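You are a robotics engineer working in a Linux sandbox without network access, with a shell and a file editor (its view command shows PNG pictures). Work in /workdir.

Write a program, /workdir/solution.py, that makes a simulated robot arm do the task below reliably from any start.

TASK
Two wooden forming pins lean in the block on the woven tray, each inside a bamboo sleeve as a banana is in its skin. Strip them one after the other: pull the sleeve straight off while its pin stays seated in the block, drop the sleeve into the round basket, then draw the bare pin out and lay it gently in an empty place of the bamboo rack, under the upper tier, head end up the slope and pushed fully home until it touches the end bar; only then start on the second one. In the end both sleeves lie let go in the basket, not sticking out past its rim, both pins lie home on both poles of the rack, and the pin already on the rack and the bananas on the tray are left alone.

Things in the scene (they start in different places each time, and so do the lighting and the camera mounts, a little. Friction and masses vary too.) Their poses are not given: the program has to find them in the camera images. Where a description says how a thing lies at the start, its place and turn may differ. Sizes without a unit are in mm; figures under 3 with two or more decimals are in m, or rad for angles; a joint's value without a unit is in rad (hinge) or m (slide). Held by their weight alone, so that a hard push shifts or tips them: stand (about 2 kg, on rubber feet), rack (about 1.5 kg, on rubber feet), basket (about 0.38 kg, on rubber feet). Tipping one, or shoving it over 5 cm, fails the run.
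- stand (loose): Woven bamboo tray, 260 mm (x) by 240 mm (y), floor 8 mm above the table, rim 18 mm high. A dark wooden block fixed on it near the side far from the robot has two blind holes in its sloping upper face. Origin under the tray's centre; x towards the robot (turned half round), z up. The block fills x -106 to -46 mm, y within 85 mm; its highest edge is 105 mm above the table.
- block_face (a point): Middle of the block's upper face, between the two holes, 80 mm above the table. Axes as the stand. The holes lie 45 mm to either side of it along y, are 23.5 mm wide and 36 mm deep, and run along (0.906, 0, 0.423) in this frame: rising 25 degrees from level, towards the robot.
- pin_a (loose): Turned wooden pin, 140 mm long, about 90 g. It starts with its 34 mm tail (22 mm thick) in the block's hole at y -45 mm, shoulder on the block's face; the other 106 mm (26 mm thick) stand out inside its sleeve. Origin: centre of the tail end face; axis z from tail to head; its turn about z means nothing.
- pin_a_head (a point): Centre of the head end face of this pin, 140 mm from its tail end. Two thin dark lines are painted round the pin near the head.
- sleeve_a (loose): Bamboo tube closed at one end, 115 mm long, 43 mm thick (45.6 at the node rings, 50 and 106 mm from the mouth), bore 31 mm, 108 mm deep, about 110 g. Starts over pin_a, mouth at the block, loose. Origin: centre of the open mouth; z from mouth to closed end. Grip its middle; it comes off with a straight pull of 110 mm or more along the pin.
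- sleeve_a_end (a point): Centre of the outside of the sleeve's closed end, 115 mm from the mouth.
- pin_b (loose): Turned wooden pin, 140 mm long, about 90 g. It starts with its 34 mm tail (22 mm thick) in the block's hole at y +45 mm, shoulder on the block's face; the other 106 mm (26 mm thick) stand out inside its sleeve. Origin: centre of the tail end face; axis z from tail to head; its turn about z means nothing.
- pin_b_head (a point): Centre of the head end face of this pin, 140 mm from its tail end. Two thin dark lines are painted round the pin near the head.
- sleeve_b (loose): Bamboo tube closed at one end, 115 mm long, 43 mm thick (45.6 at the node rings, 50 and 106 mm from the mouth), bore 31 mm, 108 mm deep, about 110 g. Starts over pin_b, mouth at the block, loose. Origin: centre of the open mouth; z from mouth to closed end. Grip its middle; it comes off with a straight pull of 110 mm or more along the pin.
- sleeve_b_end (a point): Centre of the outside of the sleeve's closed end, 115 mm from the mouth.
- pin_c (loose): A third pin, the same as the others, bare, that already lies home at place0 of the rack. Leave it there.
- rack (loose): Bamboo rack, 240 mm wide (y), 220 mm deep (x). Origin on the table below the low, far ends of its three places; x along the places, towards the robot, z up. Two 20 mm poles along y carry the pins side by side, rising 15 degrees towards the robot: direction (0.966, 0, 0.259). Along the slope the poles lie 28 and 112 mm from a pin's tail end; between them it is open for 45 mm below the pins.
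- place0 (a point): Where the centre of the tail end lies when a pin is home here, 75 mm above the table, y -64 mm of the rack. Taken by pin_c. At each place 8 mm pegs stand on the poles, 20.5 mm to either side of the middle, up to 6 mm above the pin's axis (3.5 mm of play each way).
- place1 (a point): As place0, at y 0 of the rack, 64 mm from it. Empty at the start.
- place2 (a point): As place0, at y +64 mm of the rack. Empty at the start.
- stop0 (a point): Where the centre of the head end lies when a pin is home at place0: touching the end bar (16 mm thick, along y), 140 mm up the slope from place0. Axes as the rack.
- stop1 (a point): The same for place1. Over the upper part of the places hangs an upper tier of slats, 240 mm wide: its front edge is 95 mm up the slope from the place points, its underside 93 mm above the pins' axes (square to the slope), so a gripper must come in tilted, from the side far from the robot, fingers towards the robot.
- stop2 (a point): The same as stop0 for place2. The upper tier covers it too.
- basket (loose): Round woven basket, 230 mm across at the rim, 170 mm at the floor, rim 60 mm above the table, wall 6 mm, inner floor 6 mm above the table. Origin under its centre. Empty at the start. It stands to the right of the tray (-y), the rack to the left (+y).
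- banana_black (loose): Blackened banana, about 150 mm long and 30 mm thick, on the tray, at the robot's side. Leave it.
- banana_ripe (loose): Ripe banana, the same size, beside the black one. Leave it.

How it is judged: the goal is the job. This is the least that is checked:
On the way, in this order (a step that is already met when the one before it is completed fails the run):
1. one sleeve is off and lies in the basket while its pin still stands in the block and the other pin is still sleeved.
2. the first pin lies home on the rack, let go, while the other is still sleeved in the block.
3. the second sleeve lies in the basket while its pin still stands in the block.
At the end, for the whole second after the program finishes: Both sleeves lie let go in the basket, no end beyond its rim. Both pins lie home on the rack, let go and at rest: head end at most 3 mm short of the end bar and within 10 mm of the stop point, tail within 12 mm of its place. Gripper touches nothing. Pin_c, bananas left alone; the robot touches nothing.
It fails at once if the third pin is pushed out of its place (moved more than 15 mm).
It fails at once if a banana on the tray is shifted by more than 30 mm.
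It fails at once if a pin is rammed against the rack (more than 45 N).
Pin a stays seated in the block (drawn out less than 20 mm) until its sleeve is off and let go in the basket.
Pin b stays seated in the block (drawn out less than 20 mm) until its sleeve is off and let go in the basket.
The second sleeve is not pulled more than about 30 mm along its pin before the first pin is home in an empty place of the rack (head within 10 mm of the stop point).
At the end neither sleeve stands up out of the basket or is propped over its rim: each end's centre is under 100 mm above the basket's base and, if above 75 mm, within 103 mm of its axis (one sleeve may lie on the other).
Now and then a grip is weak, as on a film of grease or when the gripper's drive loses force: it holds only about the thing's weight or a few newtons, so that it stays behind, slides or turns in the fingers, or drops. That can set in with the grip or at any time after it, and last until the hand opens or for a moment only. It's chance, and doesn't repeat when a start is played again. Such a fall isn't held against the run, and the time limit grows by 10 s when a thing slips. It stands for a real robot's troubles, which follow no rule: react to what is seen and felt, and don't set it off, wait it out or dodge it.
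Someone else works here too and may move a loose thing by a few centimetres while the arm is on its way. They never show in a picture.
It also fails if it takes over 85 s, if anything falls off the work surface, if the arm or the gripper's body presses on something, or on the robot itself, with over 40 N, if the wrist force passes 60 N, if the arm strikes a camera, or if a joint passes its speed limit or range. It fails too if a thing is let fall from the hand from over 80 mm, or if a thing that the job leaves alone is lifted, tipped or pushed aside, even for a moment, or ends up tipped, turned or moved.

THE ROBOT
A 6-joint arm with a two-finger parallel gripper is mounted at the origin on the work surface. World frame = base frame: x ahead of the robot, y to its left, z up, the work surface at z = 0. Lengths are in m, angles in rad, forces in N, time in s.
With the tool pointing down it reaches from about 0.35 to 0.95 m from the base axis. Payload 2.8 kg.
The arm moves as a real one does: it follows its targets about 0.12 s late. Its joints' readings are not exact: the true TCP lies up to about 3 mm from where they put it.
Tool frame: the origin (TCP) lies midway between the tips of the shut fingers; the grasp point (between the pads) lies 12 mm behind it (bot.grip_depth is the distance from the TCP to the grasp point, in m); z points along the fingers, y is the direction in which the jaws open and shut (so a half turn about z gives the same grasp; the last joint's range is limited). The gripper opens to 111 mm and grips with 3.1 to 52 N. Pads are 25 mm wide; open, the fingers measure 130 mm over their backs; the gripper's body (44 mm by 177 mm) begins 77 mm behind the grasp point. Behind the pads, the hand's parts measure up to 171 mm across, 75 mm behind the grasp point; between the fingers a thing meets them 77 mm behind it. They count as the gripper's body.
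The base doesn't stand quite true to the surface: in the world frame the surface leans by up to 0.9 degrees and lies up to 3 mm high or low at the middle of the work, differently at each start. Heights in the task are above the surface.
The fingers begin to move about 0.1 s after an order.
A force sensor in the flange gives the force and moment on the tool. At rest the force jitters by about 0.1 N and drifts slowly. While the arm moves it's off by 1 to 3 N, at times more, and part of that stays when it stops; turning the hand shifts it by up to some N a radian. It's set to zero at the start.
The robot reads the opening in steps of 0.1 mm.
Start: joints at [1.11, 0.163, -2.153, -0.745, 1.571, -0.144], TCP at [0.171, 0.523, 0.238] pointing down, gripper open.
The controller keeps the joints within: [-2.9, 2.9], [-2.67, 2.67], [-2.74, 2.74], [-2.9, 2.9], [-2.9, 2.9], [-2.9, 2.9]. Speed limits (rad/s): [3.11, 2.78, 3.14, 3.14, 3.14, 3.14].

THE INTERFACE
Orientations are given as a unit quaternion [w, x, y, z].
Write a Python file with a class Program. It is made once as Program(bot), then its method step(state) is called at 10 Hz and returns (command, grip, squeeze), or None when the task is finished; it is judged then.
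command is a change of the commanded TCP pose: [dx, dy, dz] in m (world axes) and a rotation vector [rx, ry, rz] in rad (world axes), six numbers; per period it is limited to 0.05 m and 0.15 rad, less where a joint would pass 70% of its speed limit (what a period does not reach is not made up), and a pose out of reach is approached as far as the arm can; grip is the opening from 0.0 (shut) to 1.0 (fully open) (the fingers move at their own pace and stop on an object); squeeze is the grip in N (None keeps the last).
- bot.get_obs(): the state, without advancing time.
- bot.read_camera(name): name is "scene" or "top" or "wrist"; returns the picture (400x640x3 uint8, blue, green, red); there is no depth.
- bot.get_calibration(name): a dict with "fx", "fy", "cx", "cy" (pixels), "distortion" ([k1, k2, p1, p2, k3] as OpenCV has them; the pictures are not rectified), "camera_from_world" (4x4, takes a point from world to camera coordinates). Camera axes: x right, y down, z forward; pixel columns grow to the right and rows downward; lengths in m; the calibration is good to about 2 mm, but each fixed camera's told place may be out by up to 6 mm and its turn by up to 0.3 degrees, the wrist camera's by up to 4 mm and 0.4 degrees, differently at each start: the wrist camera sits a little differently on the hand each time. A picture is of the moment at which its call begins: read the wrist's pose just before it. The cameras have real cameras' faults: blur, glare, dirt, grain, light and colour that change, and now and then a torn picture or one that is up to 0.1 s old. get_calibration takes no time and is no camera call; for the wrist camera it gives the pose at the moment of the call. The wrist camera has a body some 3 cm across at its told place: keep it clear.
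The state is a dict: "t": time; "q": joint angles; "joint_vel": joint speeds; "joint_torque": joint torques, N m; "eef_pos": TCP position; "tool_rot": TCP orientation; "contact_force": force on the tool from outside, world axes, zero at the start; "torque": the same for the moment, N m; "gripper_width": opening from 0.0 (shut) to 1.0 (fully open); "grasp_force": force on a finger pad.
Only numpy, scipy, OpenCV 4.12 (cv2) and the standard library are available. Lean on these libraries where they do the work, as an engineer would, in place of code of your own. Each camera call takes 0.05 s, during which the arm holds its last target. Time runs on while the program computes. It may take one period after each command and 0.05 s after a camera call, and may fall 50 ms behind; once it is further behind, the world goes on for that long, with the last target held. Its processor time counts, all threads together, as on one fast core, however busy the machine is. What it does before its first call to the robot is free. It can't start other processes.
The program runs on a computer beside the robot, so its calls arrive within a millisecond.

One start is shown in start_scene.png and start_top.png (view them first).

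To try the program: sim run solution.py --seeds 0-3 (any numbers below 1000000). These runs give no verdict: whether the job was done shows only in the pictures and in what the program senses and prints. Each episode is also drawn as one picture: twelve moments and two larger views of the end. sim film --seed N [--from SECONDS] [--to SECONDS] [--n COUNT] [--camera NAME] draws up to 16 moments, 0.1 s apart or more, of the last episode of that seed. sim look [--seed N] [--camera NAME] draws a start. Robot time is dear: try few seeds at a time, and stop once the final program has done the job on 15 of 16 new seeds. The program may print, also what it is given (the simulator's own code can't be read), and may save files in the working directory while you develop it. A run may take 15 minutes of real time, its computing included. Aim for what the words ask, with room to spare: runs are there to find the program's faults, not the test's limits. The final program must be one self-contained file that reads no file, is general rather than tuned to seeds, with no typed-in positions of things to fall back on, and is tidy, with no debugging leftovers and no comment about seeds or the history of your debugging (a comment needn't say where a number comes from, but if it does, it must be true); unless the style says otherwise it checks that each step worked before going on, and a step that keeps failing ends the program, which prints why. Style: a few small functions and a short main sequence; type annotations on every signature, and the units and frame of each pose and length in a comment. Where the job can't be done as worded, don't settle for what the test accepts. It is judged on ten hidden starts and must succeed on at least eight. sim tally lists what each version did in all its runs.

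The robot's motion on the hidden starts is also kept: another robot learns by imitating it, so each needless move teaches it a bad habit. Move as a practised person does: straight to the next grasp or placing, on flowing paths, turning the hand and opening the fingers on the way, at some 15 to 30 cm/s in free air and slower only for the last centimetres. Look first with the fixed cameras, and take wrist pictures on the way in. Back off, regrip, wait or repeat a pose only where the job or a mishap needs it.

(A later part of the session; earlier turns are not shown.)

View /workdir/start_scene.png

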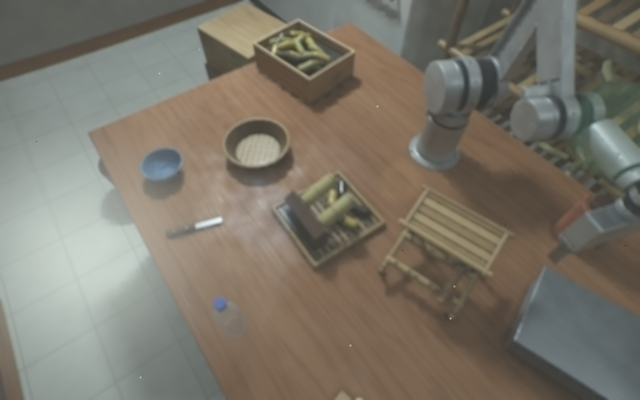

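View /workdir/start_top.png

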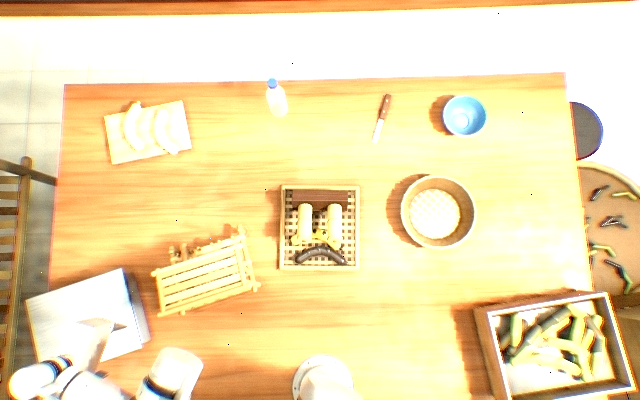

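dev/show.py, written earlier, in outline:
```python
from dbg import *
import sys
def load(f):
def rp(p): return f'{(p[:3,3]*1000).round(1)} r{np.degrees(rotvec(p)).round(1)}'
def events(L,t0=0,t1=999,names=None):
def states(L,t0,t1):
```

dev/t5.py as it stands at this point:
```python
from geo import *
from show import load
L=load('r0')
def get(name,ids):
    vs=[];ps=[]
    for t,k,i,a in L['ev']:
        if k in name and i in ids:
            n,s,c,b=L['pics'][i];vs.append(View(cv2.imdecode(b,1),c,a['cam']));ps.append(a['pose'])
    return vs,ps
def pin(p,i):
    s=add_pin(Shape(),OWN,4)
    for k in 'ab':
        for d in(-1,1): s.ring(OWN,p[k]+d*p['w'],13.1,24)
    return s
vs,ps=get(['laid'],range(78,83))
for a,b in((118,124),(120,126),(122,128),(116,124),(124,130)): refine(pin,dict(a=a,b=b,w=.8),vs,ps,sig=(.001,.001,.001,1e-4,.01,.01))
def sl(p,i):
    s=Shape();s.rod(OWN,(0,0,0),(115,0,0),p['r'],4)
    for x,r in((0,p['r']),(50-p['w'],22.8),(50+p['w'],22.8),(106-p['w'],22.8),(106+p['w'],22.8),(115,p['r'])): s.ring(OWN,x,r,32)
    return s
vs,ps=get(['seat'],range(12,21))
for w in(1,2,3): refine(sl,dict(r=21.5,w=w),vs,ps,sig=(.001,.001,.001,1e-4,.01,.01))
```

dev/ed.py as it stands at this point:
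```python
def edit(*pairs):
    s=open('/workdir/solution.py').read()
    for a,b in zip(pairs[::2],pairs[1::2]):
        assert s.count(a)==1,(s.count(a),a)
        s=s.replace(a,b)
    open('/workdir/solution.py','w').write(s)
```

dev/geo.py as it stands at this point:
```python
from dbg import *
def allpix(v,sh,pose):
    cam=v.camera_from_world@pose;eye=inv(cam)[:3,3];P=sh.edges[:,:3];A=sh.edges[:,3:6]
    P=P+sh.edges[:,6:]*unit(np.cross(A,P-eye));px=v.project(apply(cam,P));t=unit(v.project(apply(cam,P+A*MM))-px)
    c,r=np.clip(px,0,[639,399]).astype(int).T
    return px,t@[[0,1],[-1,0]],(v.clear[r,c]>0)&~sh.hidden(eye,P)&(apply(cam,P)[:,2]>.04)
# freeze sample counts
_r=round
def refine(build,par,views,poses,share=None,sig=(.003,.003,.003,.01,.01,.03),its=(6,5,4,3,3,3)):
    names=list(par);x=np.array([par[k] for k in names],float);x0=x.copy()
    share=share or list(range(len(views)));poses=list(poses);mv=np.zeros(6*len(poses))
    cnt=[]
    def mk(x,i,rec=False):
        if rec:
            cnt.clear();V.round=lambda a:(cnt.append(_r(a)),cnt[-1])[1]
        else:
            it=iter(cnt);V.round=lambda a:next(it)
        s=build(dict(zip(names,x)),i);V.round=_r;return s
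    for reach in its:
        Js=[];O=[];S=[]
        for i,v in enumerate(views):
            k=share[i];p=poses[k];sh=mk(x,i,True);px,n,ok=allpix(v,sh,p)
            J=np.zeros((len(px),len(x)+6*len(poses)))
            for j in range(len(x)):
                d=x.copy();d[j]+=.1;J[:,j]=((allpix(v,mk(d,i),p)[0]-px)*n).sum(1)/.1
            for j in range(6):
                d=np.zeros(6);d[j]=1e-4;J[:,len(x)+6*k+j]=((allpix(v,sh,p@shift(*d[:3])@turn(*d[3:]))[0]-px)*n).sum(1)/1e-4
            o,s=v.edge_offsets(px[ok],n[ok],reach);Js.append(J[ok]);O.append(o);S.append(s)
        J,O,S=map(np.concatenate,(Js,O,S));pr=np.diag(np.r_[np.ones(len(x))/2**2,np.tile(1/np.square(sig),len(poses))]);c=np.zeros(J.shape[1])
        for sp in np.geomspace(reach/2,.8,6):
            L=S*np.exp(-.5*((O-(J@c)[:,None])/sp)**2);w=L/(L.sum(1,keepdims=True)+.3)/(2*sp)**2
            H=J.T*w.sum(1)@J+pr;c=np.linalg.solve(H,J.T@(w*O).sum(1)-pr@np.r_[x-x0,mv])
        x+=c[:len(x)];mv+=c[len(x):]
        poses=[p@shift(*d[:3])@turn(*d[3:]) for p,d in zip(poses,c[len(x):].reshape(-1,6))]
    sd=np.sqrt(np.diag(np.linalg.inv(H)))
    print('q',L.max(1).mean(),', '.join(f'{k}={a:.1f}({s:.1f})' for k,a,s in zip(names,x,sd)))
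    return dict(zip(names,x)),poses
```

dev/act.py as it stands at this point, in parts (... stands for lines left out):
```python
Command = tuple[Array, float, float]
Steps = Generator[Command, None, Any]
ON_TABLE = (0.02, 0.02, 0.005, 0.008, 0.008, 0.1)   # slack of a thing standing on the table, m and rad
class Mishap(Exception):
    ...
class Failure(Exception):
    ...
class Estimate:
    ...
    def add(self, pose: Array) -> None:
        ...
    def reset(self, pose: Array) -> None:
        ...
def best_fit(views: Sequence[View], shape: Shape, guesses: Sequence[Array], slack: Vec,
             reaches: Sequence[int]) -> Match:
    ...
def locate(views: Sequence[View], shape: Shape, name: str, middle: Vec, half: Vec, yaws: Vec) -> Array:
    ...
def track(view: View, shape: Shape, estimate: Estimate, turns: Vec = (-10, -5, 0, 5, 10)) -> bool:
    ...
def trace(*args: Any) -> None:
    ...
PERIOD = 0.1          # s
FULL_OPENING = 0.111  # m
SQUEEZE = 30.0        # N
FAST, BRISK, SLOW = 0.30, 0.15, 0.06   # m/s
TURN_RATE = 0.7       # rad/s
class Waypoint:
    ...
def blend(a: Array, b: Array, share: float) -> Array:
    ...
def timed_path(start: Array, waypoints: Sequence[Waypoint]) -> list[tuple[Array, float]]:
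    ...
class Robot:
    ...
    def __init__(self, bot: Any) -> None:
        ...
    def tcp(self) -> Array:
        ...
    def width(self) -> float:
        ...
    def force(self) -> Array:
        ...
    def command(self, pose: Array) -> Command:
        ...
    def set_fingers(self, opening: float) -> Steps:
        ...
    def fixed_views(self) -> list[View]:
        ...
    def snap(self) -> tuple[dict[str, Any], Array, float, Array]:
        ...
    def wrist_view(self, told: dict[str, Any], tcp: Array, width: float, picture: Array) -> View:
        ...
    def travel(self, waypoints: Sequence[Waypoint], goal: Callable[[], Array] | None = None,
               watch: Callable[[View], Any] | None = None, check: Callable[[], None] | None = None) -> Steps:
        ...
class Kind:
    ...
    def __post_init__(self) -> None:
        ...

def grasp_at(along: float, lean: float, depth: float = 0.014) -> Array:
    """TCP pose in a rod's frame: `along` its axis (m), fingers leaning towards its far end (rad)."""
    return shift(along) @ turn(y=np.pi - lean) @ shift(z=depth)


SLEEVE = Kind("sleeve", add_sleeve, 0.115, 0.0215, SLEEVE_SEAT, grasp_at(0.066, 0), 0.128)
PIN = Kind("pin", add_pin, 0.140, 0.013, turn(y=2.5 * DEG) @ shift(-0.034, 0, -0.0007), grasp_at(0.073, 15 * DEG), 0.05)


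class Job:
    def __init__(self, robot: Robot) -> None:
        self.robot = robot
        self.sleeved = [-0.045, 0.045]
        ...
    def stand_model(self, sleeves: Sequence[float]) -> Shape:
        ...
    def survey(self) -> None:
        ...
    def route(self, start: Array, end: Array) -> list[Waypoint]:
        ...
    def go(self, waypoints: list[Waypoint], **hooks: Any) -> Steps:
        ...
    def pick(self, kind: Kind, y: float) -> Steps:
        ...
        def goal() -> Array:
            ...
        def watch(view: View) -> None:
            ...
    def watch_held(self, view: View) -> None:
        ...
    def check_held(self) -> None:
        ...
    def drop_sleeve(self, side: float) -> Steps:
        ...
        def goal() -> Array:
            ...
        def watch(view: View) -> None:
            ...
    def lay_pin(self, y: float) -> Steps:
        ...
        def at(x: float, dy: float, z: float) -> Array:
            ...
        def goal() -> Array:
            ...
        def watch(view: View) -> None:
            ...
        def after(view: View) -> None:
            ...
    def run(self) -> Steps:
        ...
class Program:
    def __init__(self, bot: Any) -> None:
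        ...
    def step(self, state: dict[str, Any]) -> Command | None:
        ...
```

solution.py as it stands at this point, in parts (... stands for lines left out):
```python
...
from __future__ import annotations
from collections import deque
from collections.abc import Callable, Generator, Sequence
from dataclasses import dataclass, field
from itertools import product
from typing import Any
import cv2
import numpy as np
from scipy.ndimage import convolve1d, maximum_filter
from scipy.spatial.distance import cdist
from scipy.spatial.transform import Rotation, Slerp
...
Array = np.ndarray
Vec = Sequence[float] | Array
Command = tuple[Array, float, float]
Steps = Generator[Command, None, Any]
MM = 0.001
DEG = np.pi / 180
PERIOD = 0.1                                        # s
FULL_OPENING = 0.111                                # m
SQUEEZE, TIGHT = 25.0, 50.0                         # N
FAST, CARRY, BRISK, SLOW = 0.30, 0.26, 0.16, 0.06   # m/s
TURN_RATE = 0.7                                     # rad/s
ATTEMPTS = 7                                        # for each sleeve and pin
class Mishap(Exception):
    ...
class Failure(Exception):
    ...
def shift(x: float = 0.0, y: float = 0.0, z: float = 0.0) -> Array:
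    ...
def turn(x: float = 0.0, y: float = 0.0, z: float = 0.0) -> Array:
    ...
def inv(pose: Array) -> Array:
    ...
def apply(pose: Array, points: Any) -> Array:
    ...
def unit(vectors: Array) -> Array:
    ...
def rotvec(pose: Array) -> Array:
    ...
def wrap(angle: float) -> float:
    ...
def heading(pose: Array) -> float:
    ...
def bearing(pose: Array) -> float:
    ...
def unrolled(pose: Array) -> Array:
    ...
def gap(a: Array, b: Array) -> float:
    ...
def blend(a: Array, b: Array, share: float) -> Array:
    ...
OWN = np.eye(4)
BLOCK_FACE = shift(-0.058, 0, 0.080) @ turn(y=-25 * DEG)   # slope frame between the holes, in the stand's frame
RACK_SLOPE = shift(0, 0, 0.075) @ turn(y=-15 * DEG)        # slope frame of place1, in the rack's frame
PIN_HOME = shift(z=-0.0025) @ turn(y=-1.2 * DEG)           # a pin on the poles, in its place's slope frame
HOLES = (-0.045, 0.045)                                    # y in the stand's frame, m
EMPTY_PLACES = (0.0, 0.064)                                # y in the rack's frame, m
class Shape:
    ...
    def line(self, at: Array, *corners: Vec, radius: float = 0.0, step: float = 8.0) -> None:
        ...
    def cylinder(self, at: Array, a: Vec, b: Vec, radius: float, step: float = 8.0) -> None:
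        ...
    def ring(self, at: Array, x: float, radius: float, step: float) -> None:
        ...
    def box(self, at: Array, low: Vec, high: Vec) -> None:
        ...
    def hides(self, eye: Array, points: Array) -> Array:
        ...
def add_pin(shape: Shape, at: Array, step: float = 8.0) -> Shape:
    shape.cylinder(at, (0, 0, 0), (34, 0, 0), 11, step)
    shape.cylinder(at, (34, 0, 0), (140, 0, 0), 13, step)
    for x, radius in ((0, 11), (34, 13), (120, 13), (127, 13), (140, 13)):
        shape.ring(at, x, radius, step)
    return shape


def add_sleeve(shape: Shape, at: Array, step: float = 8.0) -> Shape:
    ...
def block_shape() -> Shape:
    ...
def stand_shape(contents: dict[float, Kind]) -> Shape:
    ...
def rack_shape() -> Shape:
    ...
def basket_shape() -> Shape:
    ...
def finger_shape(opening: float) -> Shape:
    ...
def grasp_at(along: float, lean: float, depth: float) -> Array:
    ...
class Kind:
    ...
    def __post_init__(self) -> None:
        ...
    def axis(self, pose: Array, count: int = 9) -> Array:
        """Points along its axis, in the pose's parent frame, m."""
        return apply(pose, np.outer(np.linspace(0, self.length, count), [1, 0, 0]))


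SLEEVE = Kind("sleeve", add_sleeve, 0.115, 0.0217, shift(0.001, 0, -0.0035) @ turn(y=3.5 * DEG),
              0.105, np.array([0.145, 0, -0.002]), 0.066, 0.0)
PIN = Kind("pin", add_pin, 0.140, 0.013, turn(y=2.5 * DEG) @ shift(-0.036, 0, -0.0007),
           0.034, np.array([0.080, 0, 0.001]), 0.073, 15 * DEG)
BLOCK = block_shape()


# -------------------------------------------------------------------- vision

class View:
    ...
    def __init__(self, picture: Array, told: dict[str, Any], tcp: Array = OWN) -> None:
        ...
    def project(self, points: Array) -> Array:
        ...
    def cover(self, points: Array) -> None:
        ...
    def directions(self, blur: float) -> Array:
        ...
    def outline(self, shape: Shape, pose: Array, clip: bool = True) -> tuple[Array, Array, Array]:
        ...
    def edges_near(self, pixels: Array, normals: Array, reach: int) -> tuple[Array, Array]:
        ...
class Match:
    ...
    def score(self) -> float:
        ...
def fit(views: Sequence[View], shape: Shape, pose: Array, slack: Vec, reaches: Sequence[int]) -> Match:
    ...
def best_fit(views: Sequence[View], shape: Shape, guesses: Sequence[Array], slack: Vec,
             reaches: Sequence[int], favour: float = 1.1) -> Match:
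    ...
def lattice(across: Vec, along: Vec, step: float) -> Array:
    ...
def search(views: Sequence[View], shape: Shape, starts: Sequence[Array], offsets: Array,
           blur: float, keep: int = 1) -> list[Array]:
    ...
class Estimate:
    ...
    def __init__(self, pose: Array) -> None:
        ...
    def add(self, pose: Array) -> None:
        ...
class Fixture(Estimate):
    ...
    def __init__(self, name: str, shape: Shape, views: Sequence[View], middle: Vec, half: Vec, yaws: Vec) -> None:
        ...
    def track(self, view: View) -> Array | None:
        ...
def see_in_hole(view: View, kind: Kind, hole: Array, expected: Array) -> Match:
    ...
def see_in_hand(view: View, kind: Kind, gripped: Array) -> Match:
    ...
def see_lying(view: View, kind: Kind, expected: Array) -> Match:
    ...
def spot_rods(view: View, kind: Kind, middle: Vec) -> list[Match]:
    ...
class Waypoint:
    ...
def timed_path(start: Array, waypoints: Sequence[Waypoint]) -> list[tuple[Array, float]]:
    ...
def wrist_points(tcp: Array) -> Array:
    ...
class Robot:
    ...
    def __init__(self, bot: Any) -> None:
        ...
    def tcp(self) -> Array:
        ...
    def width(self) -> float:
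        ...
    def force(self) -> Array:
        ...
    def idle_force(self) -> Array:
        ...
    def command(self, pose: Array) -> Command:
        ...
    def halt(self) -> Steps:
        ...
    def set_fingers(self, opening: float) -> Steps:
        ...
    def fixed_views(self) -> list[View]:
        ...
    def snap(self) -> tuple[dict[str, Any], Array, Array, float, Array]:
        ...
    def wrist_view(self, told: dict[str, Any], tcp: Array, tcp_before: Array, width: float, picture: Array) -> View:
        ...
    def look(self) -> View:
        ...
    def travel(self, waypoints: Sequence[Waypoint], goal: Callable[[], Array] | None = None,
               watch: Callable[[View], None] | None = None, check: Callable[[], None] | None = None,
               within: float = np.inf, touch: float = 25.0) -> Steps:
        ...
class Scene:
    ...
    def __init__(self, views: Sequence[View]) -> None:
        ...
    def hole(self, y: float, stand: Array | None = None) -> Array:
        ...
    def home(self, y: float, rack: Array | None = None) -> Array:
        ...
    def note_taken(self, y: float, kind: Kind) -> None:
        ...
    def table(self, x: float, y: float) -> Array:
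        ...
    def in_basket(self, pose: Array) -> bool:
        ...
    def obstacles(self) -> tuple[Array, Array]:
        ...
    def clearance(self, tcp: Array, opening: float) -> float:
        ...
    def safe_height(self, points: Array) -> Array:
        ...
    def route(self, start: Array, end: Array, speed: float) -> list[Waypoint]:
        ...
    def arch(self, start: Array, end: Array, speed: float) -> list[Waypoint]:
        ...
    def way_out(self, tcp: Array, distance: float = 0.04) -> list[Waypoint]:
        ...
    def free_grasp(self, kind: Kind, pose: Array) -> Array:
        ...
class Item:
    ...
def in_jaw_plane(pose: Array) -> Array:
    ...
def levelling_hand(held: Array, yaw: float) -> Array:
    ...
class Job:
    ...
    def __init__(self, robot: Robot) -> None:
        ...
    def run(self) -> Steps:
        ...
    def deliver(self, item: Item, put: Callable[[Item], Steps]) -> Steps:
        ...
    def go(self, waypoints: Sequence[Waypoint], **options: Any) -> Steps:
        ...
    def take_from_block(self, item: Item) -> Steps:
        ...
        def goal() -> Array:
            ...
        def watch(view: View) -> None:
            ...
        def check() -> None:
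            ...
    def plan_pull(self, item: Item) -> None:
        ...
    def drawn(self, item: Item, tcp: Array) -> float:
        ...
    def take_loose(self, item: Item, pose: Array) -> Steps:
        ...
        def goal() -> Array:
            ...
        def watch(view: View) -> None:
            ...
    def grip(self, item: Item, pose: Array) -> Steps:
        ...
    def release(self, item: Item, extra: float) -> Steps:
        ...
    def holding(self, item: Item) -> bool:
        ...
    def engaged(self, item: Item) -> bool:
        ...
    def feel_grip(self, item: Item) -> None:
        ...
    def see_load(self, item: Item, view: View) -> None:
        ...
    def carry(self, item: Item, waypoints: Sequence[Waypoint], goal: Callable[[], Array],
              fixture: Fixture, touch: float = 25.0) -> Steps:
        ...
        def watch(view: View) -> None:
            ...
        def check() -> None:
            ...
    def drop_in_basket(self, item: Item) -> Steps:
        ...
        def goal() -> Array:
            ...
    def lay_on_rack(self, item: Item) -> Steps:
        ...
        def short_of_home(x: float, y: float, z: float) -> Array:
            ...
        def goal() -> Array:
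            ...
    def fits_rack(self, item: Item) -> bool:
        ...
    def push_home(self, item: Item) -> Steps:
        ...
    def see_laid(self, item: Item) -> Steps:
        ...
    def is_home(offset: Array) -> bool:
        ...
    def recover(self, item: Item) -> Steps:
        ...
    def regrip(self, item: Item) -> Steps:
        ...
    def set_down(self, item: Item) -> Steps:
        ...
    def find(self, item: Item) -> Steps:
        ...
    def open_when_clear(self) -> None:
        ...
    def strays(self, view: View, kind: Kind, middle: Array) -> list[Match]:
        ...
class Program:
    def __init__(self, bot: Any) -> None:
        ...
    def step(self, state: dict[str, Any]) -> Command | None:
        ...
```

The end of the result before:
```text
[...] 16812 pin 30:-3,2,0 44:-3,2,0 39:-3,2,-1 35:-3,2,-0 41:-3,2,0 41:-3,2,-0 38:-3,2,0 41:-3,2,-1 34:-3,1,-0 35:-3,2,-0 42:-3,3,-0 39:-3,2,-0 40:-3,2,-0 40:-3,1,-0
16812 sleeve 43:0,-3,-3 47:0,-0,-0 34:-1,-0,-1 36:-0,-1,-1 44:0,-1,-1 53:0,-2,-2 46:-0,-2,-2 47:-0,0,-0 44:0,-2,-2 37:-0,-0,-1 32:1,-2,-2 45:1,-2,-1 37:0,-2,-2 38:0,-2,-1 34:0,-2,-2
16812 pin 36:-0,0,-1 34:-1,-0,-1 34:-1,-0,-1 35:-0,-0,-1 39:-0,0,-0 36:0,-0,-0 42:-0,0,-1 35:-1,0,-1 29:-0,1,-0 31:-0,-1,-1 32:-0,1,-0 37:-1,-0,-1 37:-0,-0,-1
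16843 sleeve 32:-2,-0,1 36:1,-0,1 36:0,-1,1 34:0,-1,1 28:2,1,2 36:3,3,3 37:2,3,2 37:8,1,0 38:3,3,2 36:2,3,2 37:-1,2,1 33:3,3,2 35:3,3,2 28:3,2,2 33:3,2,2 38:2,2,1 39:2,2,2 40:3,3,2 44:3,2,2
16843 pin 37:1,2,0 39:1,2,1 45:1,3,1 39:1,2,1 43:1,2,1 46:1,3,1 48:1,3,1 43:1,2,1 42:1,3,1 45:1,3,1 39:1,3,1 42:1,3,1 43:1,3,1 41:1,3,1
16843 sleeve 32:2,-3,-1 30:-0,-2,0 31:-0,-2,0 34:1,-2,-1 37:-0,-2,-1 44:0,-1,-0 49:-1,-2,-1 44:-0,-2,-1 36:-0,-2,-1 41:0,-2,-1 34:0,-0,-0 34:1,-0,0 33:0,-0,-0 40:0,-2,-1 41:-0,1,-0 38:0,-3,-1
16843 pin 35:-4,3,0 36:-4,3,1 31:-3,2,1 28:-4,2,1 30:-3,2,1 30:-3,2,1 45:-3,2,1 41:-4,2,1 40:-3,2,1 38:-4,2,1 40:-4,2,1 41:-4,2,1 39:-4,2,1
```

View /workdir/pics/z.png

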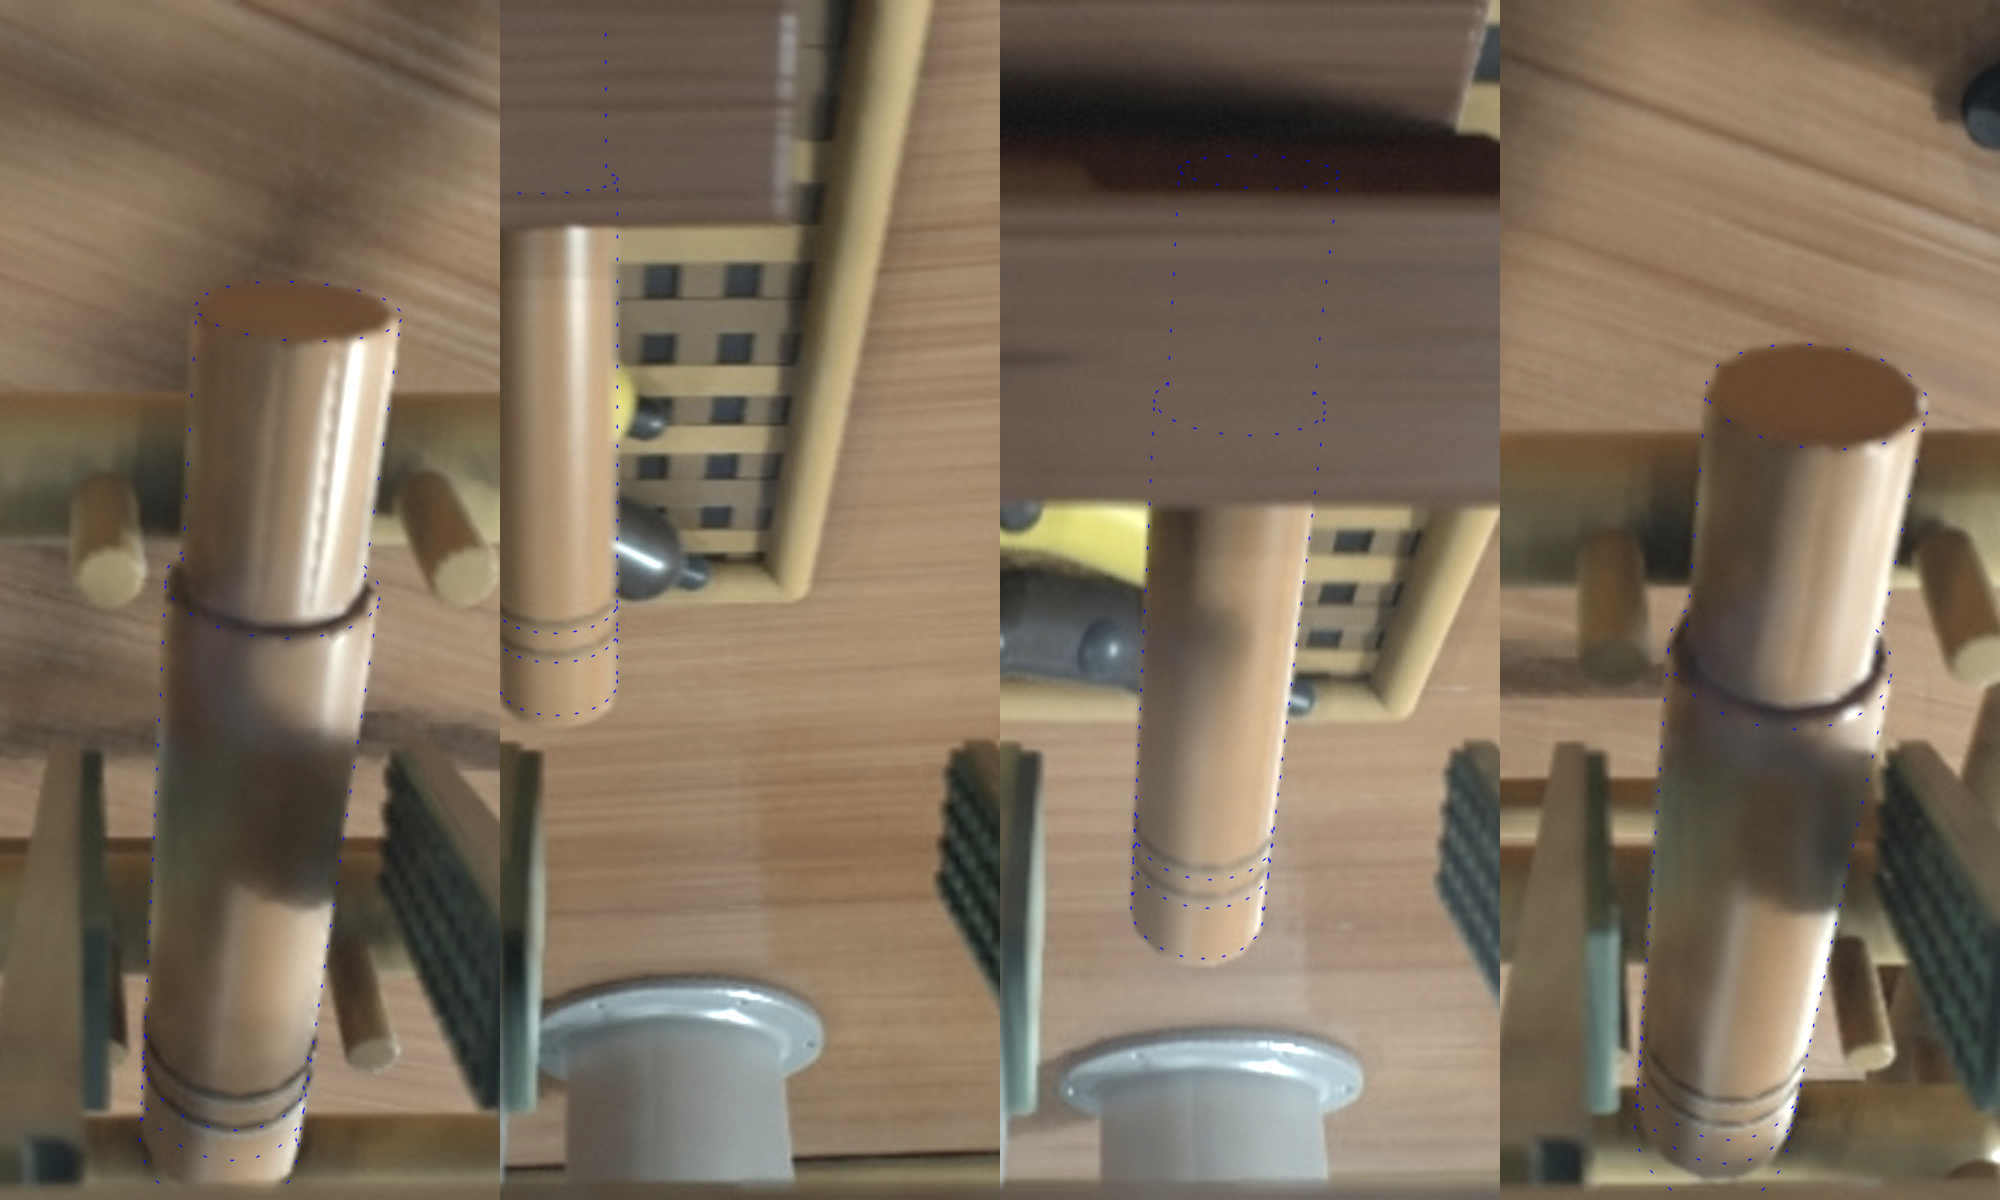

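```bash
cd /workdir/dev; sed -i 's/sh.hidden/sh.hides/; s/edge_offsets/edges_near/' geo.py; cat > t5.py <<'E'
from geo import *
from show import load
vs=[];ps=[]
for f in ['17154','17200','16812']:
    L=load(f)
    for t,k,i,a in L['ev']:
        if k=='lying' and len(a['rods'])==2 and i%2 or k=='laid':
            n,s,c,b=L['pics'][i];v=View(cv2.imdecode(b,1),c);v.camera_from_world=a['cam'];vs.append(v);ps.append(a['pose'])
print(len(vs))
def pin(p,i):
    s=Shape();s.cylinder(OWN,(0,0,0),(34,0,0),p['r1'],4);s.cylinder(OWN,(34,0,0),(140,0,0),p['r2'],4)
    for x,r in((0,p['r1']),(34,p['r2']),(140,p['r2']),(p['a'],13),(p['b'],13)): s.ring(OWN,x,r,4)
    return s
for a,b in((113,120),(115,122),(116,123),(114,124),(117,121)): refine(pin,dict(a=a,b=b,r1=11,r2=13),vs,ps,sig=(.002,.001,.002,1e-4,.02,.01))
E
OPENBLAS_NUM_THREADS=1 python3 t5.py
```

```text
12
q 0.4791863627448056 a=113.0(0.3), b=120.1(0.3), r1=10.8(0.1), r2=13.1(0.0)
q 0.4812050634339291 a=113.1(0.3), b=120.3(0.3), r1=10.8(0.1), r2=13.1(0.0)
q 0.4800944897193039 a=113.3(0.3), b=120.3(0.3), r1=10.8(0.1), r2=13.1(0.0)
q 0.4807450755390866 a=113.2(0.3), b=120.3(0.4), r1=10.7(0.1), r2=13.1(0.0)
q 0.4751150846182076 a=115.7(0.3), b=120.2(0.4), r1=10.8(0.1), r2=13.1(0.0)
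```

```bash
cd /workdir/dev; python3 - <<'E'
from ed import edit
edit("(34, 0, 0), 11, step)","(34, 0, 0), 10.8, step)","((0, 11), (34, 13), (120, 13), (127, 13), (140, 13))","((0, 10.8), (34, 13), (113.5, 13), (120.5, 13), (140, 13))","shift(-0.036, 0, -0.0007)","shift(-0.034, 0, -0.0007)")
E
cd ..; (cat solution.py dev/wrap.py; echo "RANGES=[(1.3,3.4),(0.7,3.8)];ITEMS=[1,3];NDROP=2"; cat dev/inj.py) > dev/runi.py; time sim run dev/runi.py --seeds 5,8,9,10
```

```text
seed 5: stopped at 51.32 s: the arm or the gripper's body pressed on something with over 40 N (arm upper on rack_c32) (51.32 s, 2.91 s of it while the program computed)
  peaks (forces smoothed over 0.04 s; joint_speed as a share of its limit): {'wrist_N': 21.88, 'joint_speed': 0.35}
  printed:
    log 17436_10511
    5.2 s: the grip on the sleeve is weak
    6.9 s: the grip on the sleeve is weak
    INJECT drop pin at 20.8 (+2.9)
    21.5 s: the pin slipped out of the fingers
    31.9 s: the fingers missed the pin
    42.1 s: the fingers missed the pin
seed 8: ran (31.78 s, 3.53 s of it while the program computed)
  peaks (forces smoothed over 0.04 s; joint_speed as a share of its limit): {'wrist_N': 12.39, 'joint_speed': 0.46}; upsets: ['basket was moved 16 mm at 7.3 s']
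  printed:
    log 17436_10512
    INJECT drop pin at 15.8 (+1.7)
    16.5 s: the pin slipped out of the fingers
    18.9 s: there is no room to grip the pin
    21.1 s: there is no room to grip the pin
    23.4 s: there is no room to grip the pin
    25.5 s: there is no room to grip the pin
    27.7 s: there is no room to grip the pin
    29.9 s: there is no room to grip the pin
    Stopped: gave up on a pin after 7 attempts: there is no room to grip the pin
    t 29.9 weak [16.1, 16.2] laid []
seed 9: stopped at 45.21 s: the arm or the gripper's body pressed on something with over 40 N (arm forearm on rack_c27) (45.21 s, 2.78 s of it while the program computed)
  peaks (forces smoothed over 0.04 s; joint_speed as a share of its limit): {'wrist_N': 16.98, 'joint_speed': 0.65}; upsets: ['basket was moved 22 mm at 7.7 s']
  printed:
    log 17436_10515
    INJECT drop pin at 15.6 (+0.8)
    16.1 s: the pin slipped out of the fingers
    20.4 s: there is no room to grip the pin
    27.5 s: the fingers missed the pin
    34.6 s: the fingers missed the pin
seed 10: ran (74.45 s, 3.15 s of it while the program computed)
  peaks (forces smoothed over 0.04 s; joint_speed as a share of its limit): {'wrist_N': 42.92, 'joint_speed': 0.39}
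  printed:
    log 17436_10516
    INJECT drop pin at 17.2 (+1.8)
    17.7 s: the pin slipped out of the fingers
    25.2 s: the fingers missed the pin
    INJECT drop pin at 51.0 (+0.8)
    51.5 s: the pin slipped out of the fingers
    58.6 s: the hand ran into something
    59.1 s: the hand ran into something
    59.9 s: the hand ran into something
    t 73.2 weak [17.5, 17.6, 51.3, 51.4] laid [[-0.0, -0.9, -0.5], [-0.1, -0.9, -0.6]]
seed 5 drawn, picture: /workdir/pics/film_26_5.png
seed 8 drawn, picture: /workdir/pics/film_26_8.png
seed 9 drawn, picture: /workdir/pics/film_26_9.png
seed 10 drawn, picture: /workdir/pics/film_26_10.png
4 run

real	5m16.662s
user	0m0.038s
sys	0m0.014s
```

```bash
cd /workdir/dev; for f in 10511 10512 10515 10516; do echo == $f; python3 show.py e 17436_$f 15 70 FIND _rods lying GRIP TAKE_LOOSE RECOVER | awk '{ if ($2=="lying" && (n++%3)) next; print}' | head -48; done; python3 show.py s 17436_10511 4.5 8
```

```text
== 10511
17.15 GRIP pin
21.50 RECOVER pin
21.90 FIND pin
24.00 _rods #65 q0.08 n6 [378.5 124.2  55.3] yaw 101.9 tilt [-3.7 17.2]
24.00 _rods #65 q0.00 n0 [284.3 162.5  30.1] yaw 102.0 tilt [0. 0.]
24.00 _rods #65 q0.00 n0 [289.3 142.5  30.1] yaw 102.0 tilt [0. 0.]
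24.00 _rods #65 q0.00 n0 [294.3 117.5  30.1] yaw 102.0 tilt [0. 0.]
25.97 _rods #66 q0.41 n135 [614.7 382.1  53.6] yaw 269.0 tilt [ -0.  -17.9]
25.97 _rods #66 q0.38 n135 [610.6 399.5  56.3] yaw 265.7 tilt [ -1.8 -17.4]
25.97 _rods #66 q0.38 n116 [621.3 385.9   9.3] yaw 273.0 tilt [-0.1 18.9]
25.97 _rods #66 q0.36 n135 [614.2 415.1  52.2] yaw 269.3 tilt [  0.  -14.6]
25.97 TAKE_LOOSE pin
26.64 lying #67 q0.41 n135 [614.6 382.6  52.9] yaw 269.0 tilt [ -0.3 -17.9]
27.39 lying #70 q0.41 n135 [615.  383.8  53.7] yaw 268.6 tilt [ -0.3 -18.4]
28.14 lying #73 q0.31 n38 [612.5 382.5  51.5] yaw 267.0 tilt [ -0.4 -18.1]
28.89 lying #76 q0.21 n135 [610.4 382.2  50.9] yaw 269.1 tilt [ -1.  -18.7]
29.74 lying #79 q0.13 n135 [612.  383.2  53.2] yaw 268.3 tilt [ -1.  -19.8]
30.49 lying #82 q0.18 n126 [614.2 381.6  54.2] yaw 267.2 tilt [ -1.  -19.7]
31.24 lying #85 q0.17 n98 [612.6 382.7  53.1] yaw 267.9 tilt [ -1.  -19.7]
31.34 GRIP pin
31.94 RECOVER pin
32.34 FIND pin
35.44 _rods #86 q0.55 n56 [759.3 470.1  53.3] yaw 99.3 tilt [-3.6 16.5]
35.44 _rods #86 q0.40 n130 [697.3 117.4   7.1] yaw 88.4 tilt [  0.  -17.3]
35.44 _rods #86 q0.36 n135 [701.7 286.1  61.9] yaw 268.7 tilt [  0.  -17.6]
35.44 _rods #86 q0.36 n128 [649.5 230.3  61.3] yaw 267.0 tilt [ -1.8 -16.7]
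35.44 TAKE_LOOSE pin
36.86 lying #89 q0.30 n104 [759.3 473.   54.9] yaw 99.3 tilt [-2.4 15.1]
37.61 lying #92 q0.20 n135 [761.2 477.2  50. ] yaw 100.6 tilt [-2.7 16.8]
38.36 lying #95 q0.12 n135 [756.8 474.6  54.9] yaw 99.7 tilt [-2.8 17.4]
39.11 lying #98 q0.07 n99 [758.4 472.4  53.7] yaw 100.0 tilt [-2.4 15.4]
39.86 lying #101 q0.11 n135 [759.1 475.8  50.7] yaw 100.4 tilt [-2.9 18.3]
40.61 lying #104 q0.11 n135 [756.9 473.7  50. ] yaw 99.2 tilt [-2.6 16.4]
41.36 lying #107 q0.12 n117 [759.  472.5  52.8] yaw 99.2 tilt [-2.7 17.3]
41.46 GRIP pin
42.06 RECOVER pin
42.46 FIND pin
46.06 _rods #108 q0.38 n96 [902.7 611.3  65.8] yaw 283.5 tilt [  3.8 -17.9]
46.06 _rods #108 q0.36 n98 [940.5 453.1  14.4] yaw 103.0 tilt [  2.9 -13.8]
46.06 _rods #108 q0.29 n111 [913.9 566.2  54.7] yaw 282.8 tilt [  3.8 -17.9]
46.06 _rods #108 q0.26 n135 [877.5 686.   50.2] yaw 188.8 tilt [-13.   -2.8]
46.06 TAKE_LOOSE pin
47.91 lying #111 q0.32 n115 [903.1 612.1  67.1] yaw 283.7 tilt [  4.5 -18.5]
48.66 lying #114 q0.22 n135 [905.9 615.1  70.9] yaw 281.7 tilt [  4.5 -18.4]
49.41 lying #117 q0.26 n135 [900.5 611.4  73.8] yaw 284.2 tilt [  4.7 -20.5]
50.16 lying #120 q0.27 n104 [905.7 615.6  74.6] yaw 280.4 tilt [  4.9 -20.5]
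51.11 lying #123 q0.28 n107 [907.4 615.8  72.7] yaw 280.3 tilt [  4. -22.]
== 10512
16.48 RECOVER pin
16.88 FIND pin
18.88 _rods #51 q0.52 n126 [593.6 224.1   6.7] yaw 198.9 tilt [0.6 0.1]
18.88 _rods #51 q0.40 n103 [585.3 144.4  25.5] yaw 185.4 tilt [-1.6 -0.1]
18.88 _rods #51 q0.36 n116 [639.1 156.1  48. ] yaw 189.4 tilt [-14.4  -1.4]
18.88 _rods #51 q0.41 n63 [424.4 187.6  21.1] yaw 17.6 tilt [-1.  -0.3]
18.88 TAKE_LOOSE pin
18.88 RECOVER pin
19.95 FIND pin
21.15 _rods #52 q0.51 n127 [594.  224.2   7.6] yaw 198.8 tilt [0.4 0.1]
21.15 _rods #52 q0.40 n110 [585.  149.   45.1] yaw 188.7 tilt [-15.1  -1.5]
21.15 _rods #52 q0.42 n76 [628.9  83.3  59.6] yaw 270.9 tilt [  0.  -18.7]
21.15 _rods #52 q0.37 n86 [593.4 238.4  47.2] yaw 195.7 tilt [-19.4  -6.2]
21.15 TAKE_LOOSE pin
21.15 RECOVER pin
22.15 FIND pin
23.35 _rods #53 q0.53 n126 [593.8 224.2   7. ] yaw 198.9 tilt [0.6 0.2]
23.35 _rods #53 q0.40 n113 [586.3 150.3  48. ] yaw 189.4 tilt [-16.2  -1.7]
23.35 _rods #53 q0.42 n76 [627.6  87.   57.6] yaw 271.4 tilt [ -0.  -17.6]
23.35 _rods #53 q0.37 n91 [601.6 241.7  39.5] yaw 196.7 tilt [-3.9 -1.2]
23.35 TAKE_LOOSE pin
23.35 RECOVER pin
24.32 FIND pin
25.52 _rods #54 q0.53 n127 [593.  224.    4.1] yaw 198.9 tilt [1.3 0.5]
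25.52 _rods #54 q0.41 n111 [585.8 149.8  47.8] yaw 189.0 tilt [-16.1  -1.6]
25.52 _rods #54 q0.43 n69 [628.7  84.7  59.8] yaw 270.9 tilt [  0.  -18.6]
25.52 _rods #54 q0.40 n63 [424.5 187.9  21.4] yaw 17.4 tilt [-1.1 -0.3]
25.52 TAKE_LOOSE pin
25.52 RECOVER pin
26.47 FIND pin
27.67 _rods #55 q0.52 n126 [593.7 224.2   6.5] yaw 198.8 tilt [0.7 0.3]
27.67 _rods #55 q0.39 n113 [587.2 149.4  46.9] yaw 188.7 tilt [-15.2  -1.5]
27.67 _rods #55 q0.40 n75 [629.5  83.8  61.6] yaw 270.6 tilt [  0. -19.]
27.67 _rods #55 q0.37 n86 [593.1 238.4  46.9] yaw 195.8 tilt [-19.5  -6.3]
27.67 TAKE_LOOSE pin
27.67 RECOVER pin
28.74 FIND pin
29.94 _rods #56 q0.52 n125 [594.4 224.4   8.7] yaw 198.8 tilt [0.1 0. ]
29.94 _rods #56 q0.40 n110 [585.  149.8  48.6] yaw 189.2 tilt [-16.8  -1.7]
29.94 _rods #56 q0.44 n72 [628.6  85.   59.6] yaw 271.1 tilt [ -0.  -17.8]
29.94 _rods #56 q0.42 n75 [627.6  97.5  59.9] yaw 271.5 tilt [ -0.  -16.6]
29.94 TAKE_LOOSE pin
== 10515
16.07 RECOVER pin
16.48 FIND pin
18.48 _rods #48 q0.49 n100 [622.3 101.    9.8] yaw 177.4 tilt [ 6.7 -0.9]
18.48 _rods #48 q0.33 n106 [623.9 126.    4.6] yaw 187.0 tilt [17.8  1.9]
18.48 _rods #48 q0.33 n111 [496.7 111.8  17.2] yaw 6.5 tilt [5.5 0.6]
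18.48 _rods #48 q0.31 n109 [510.1 112.7  31. ] yaw 6.1 tilt [2.5 0.3]
18.48 TAKE_LOOSE pin
19.23 lying #49 q0.48 n125 [621.6 101.1   8.8] yaw 177.7 tilt [ 6.1 -0.3]
19.98 lying #52 q0.48 n117 [621.  103.6   6.6] yaw 177.5 tilt [ 1.1 -0. ]
20.43 RECOVER pin
20.82 FIND pin
22.62 _rods #54 q0.36 n116 [649.6 128.4  30. ] yaw 186.1 tilt [4.2 0.4]
22.62 _rods #54 q0.36 n108 [623.9 125.3   3.3] yaw 185.8 tilt [17.7  1.9]
22.62 _rods #54 q0.35 n109 [634.  126.5  13.7] yaw 185.9 tilt [23.3  2.4]
22.62 _rods #54 q0.32 n115 [666.6 129.1  59.4] yaw 185.2 tilt [-24.8  -0.3]
22.62 TAKE_LOOSE pin
23.60 lying #56 q0.28 n135 [649.9 124.   27.2] yaw 184.9 tilt [4.2 0.4]
24.35 lying #59 q0.20 n135 [650.8 121.8  20. ] yaw 184.7 tilt [7.8 0.7]
25.20 lying #62 q0.30 n109 [650.2 122.8  28.7] yaw 186.4 tilt [4.9 0.5]
25.95 lying #65 q0.19 n114 [655.2 123.7  33.7] yaw 189.5 tilt [3.6 0.5]
26.70 lying #68 q0.20 n103 [656.4 119.7  36.6] yaw 184.9 tilt [1.2 0.2]
26.90 GRIP pin
27.50 RECOVER pin
27.90 FIND pin
29.90 _rods #69 q0.57 n106 [625.3 126.7  55. ] yaw 185.8 tilt [-12.3  -1.4]
29.90 _rods #69 q0.47 n106 [513.4 115.5  50.3] yaw 5.5 tilt [10.2  1.1]
29.90 _rods #69 q0.34 n102 [512.4 109.   44.3] yaw 1.1 tilt [11.4  1.5]
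29.90 _rods #69 q0.31 n88 [535.2 115.6  63.3] yaw 2.5 tilt [11.6  1.2]
29.90 TAKE_LOOSE pin
31.24 lying #72 q0.48 n135 [630.7 125.4  57.9] yaw 186.0 tilt [-9.4 -0.9]
32.09 lying #75 q0.38 n135 [630.6 127.   47.4] yaw 185.7 tilt [-7.9 -0.8]
32.84 lying #78 q0.32 n128 [632.1 128.7  47.8] yaw 186.8 tilt [-9.3 -0.8]
33.59 lying #81 q0.41 n81 [634.2 127.7  52.8] yaw 186.6 tilt [-8.3 -1. ]
34.04 GRIP pin
34.64 RECOVER pin
35.04 FIND pin
36.64 _rods #83 q0.37 n91 [510.6 107.8  30. ] yaw 6.0 tilt [4.6 0.5]
36.64 _rods #83 q0.35 n86 [657.3 129.5  56.5] yaw 187.9 tilt [-19.9  -2.1]
36.64 _rods #83 q0.33 n92 [487.2 102.4   4. ] yaw 8.5 tilt [-16.   -1.6]
36.64 _rods #83 q0.31 n97 [668.9 125.2  51.4] yaw 185.4 tilt [-18.   -1.9]
36.64 TAKE_LOOSE pin
37.78 lying #85 q0.37 n135 [510.2 113.4  31.9] yaw 3.3 tilt [5.5 0.5]
38.53 lying #88 q0.37 n105 [511.2 109.7  36.9] yaw 3.9 tilt [6.8 0.4]
39.38 lying #91 q0.36 n92 [511.1 108.3  38.3] yaw 4.6 tilt [9.1 0.8]
40.13 lying #94 q0.30 n78 [510.2 107.6  39.5] yaw 5.6 tilt [13.4  1.2]
40.88 lying #97 q0.32 n46 [510.1 110.3  36.1] yaw 5.9 tilt [15.1  1.5]
41.43 GRIP pin
== 10516
17.74 RECOVER pin
18.14 FIND pin
20.04 _rods #55 q0.36 n118 [591.4  95.8  24.9] yaw 354.0 tilt [-0.8  0.2]
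20.04 _rods #55 q0.33 n135 [743.5 237.9  44.8] yaw 188.7 tilt [-14.   -1.4]
20.04 _rods #55 q0.34 n93 [723.1 122.7  16.4] yaw 263.6 tilt [0.1 0.6]
20.04 _rods #55 q0.31 n124 [721.1 253.8  66.4] yaw 187.5 tilt [-17.   -1.8]
20.04 TAKE_LOOSE pin
20.67 lying #56 q0.34 n126 [592.   96.3  25.5] yaw 354.0 tilt [-1.1  0.1]
21.42 lying #59 q0.33 n118 [595.5  97.6  32.5] yaw 354.4 tilt [-3.1  0.3]
22.27 lying #62 q0.26 n124 [593.7  94.9  28.6] yaw 354.2 tilt [-0.6  0.1]
23.02 lying #65 q0.18 n132 [593.7  96.7  26.2] yaw 354.2 tilt [-3.9  0.4]
23.77 lying #68 q0.16 n124 [591.7  93.6  24.5] yaw 354.3 tilt [-2.7  0.3]
24.52 lying #71 q0.13 n106 [594.1  97.5  25.8] yaw 353.1 tilt [-1.6  0.2]
24.62 GRIP pin
25.22 RECOVER pin
25.62 FIND pin
27.82 _rods #72 q0.57 n99 [720.4 229.7  16.9] yaw 185.7 tilt [-2.3 -0.2]
27.82 _rods #72 q0.30 n112 [594.  -19.2  35.6] yaw 86.2 tilt [0.  0.9]
27.82 _rods #72 q0.29 n114 [579.6 -46.9  34. ] yaw 83.9 tilt [-0.3 -3.4]
27.82 _rods #72 q0.26 n112 [632.3 115.4  51.8] yaw 254.0 tilt [ -3.9 -18.4]
27.82 TAKE_LOOSE pin
28.94 lying #75 q0.51 n132 [719.8 229.9  15.3] yaw 186.0 tilt [-1.6 -0.2]
29.79 lying #78 q0.53 n135 [722.4 230.8  17.7] yaw 186.6 tilt [-0.9 -0.1]
30.54 lying #81 q0.57 n135 [718.5 229.8  12.8] yaw 186.5 tilt [0.3 0. ]
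31.29 lying #84 q0.60 n127 [715.9 229.4   9.8] yaw 186.6 tilt [1.2 0.1]
31.64 GRIP pin
40.64 GRIP sleeve
49.54 GRIP pin
51.54 RECOVER pin
51.94 FIND pin
53.94 _rods #146 q0.40 n131 [605.9 -85.4  40.6] yaw 153.7 tilt [ 2.9 -1.4]
53.94 _rods #146 q0.28 n110 [568.4 -51.7  25.8] yaw 82.8 tilt [-0.8 -7.3]
53.94 _rods #146 q0.25 n122 [567.6 -64.3  27.6] yaw 85.0 tilt [0.1 0.9]
53.94 _rods #146 q0.24 n121 [591.7 -23.9  15.7] yaw 79.1 tilt [ -2.3 -11. ]
53.94 TAKE_LOOSE pin
55.23 lying #147 q0.41 n128 [606.  -85.3  40.6] yaw 153.8 tilt [ 2.9 -1.4]
55.98 lying #150 q0.41 n132 [606.1 -84.1  43.6] yaw 154.6 tilt [ 1.  -0.5]
56.83 lying #153 q0.41 n135 [606.8 -83.3  46.3] yaw 154.8 tilt [ 0.7 -0.3]
57.58 lying #156 q0.39 n128 [607.2 -83.4  46.6] yaw 154.8 tilt [ 1.5 -0.7]
58.33 lying #159 q0.40 n96 [606.1 -82.7  43.9] yaw 154.7 tilt [ 2.6 -1.2]
58.58 RECOVER pin
58.98 FIND pin
59.08 RECOVER pin
59.48 FIND pin
59.88 RECOVER pin
60.27 FIND pin
62.17 _rods #161 q0.39 n128 [606.3 -83.8  46.7] yaw 155.2 tilt [-0.3  0.1]
62.17 _rods #161 q0.40 n72 [ 558.6 -123.4   12.8] yaw 353.6 tilt [-0.8  0.1]
4.55 [545.4  -8.   86.8] [-1.2 -0.3 -3.4] F [ 6.6 -2.5 -0.8] w75.3 g0.0 cpu0
4.65 [544.6  -7.8  84.9] [-0.4 -0.4 -1.5] F [ 7. -2. -1.] w75.3 g0.0 cpu0
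4.75 [544.3  -7.8  84.1] [-0.2 -0.5 -0.7] F [ 6.9 -2.1 -0.9] w75.3 g0.0 cpu0
4.85 [544.4  -7.8  84.1] [-0.3 -0.5 -0.6] F [ 7.1 -2.2 -1. ] w67.8 g0.0 cpu0
4.95 [544.4  -7.8  84.1] [-0.3 -0.5 -0.6] F [ 7.  -1.9 -0.9] w56.0 g0.0 cpu0
5.05 [544.4  -7.8  84.1] [-0.2 -0.4 -0.6] F [ 6.3 -4.2 -0.7] w43.8 g1.2 cpu1
5.15 [544.4  -8.   84.1] [-0.3 -0.3 -0.6] F [ 6.4 -1.   0. ] w43.1 g25.0 cpu0
5.25 [544.4  -8.2  84.1] [-0.3 -0.1 -0.6] F [ 6.5 -1.6 -0.2] w43.4 g14.0 cpu22
5.40 [544.4  -8.2  84.1] [-0.3 -0.  -0.6] F [ 6.7 -1.8 -0.9] w43.6 g4.1 cpu1
5.50 [544.4  -8.2  84.1] [-0.3 -0.  -0.6] F [ 7.  -1.6 -0.5] w43.6 g4.1 cpu0
5.60 [544.4  -8.2  84.1] [-0.3 -0.  -0.6] F [ 7.  -1.8 -0.6] w43.6 g4.1 cpu0
5.70 [544.4  -8.2  84.1] [-0.3 -0.  -0.6] F [ 7.  -1.8 -0.7] w43.6 g4.1 cpu113
5.95 [544.4  -8.2  84.1] [-0.3 -0.  -0.6] F [ 7.  -1.8 -0.7] w43.6 g4.1 cpu0
6.05 [544.4  -8.2  84.1] [-0.3 -0.  -0.6] F [ 7.4 -2.  -0.9] w51.3 g0.0 cpu0
6.15 [544.4  -8.2  84.1] [-0.3 -0.  -0.6] F [ 7.2 -2.1 -0.6] w61.2 g0.0 cpu1
6.25 [544.4  -8.2  84.1] [-0.3 -0.  -0.6] F [ 7.4 -2.1 -0.8] w63.1 g0.0 cpu0
6.35 [544.4  -8.2  84.1] [-0.3 -0.  -0.6] F [ 7.4 -2.3 -0.7] w63.4 g0.0 cpu0
6.45 [544.4  -8.2  84.1] [-0.3 -0.  -0.6] F [ 7.3 -2.2 -0.8] w55.7 g0.0 cpu0
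6.55 [544.4  -8.2  84.1] [-0.3 -0.  -0.6] F [ 7.  -2.3 -0.6] w44.1 g0.3 cpu0
6.65 [544.4  -8.2  84.1] [-0.3 -0.  -0.6] F [ 7.3 -1.9 -0.8] w43.1 g25.0 cpu0
6.75 [544.4  -8.2  84.1] [-1.1  0.  -0.3] F [ 7.2 -2.1 -0.7] w43.1 g25.0 cpu12
6.90 [544.3  -8.2  84. ] [-0.9 -0.  -0.2] F [ 7.5 -2.  -0.5] w43.6 g4.2 cpu36
7.00 [543.1  -8.   83.3] [ 0.3 -0.2  0.5] F [ 7.2 -1.5 -1.3] w43.6 g4.2 cpu0
7.10 [542.8  -8.   83.2] [ 0.5 -0.2  0.6] F [ 7.1 -1.9 -1.3] w43.6 g4.2 cpu0
7.20 [542.8  -8.   83.2] [ 0.5 -0.2  0.6] F [ 6.9 -1.8 -1.1] w43.6 g4.2 cpu0
7.30 [542.9  -8.   83.2] [ 0.5 -0.2  0.6] F [ 7.  -2.  -1.2] w43.6 g4.2 cpu174
7.55 [542.9  -8.   83.2] [ 0.5 -0.2  0.6] F [ 6.9 -1.7 -1.4] w43.6 g4.2 cpu0
7.65 [542.8  -8.   83.1] [ 0.5 -0.2  0.6] F [ 6.7 -1.7 -1.4] w51.3 g0.0 cpu0
7.75 [542.8  -8.   83.1] [ 0.5 -0.2  0.6] F [ 6.8 -1.7 -1.5] w61.2 g0.0 cpu0
7.85 [542.8  -8.   83.1] [ 0.5 -0.2  0.6] F [ 6.7 -1.8 -1.7] w63.1 g0.0 cpu1
7.95 [542.8  -8.   83.1] [ 0.5 -0.2  0.6] F [ 6.6 -1.8 -1.6] w63.4 g0.0 cpu0
```

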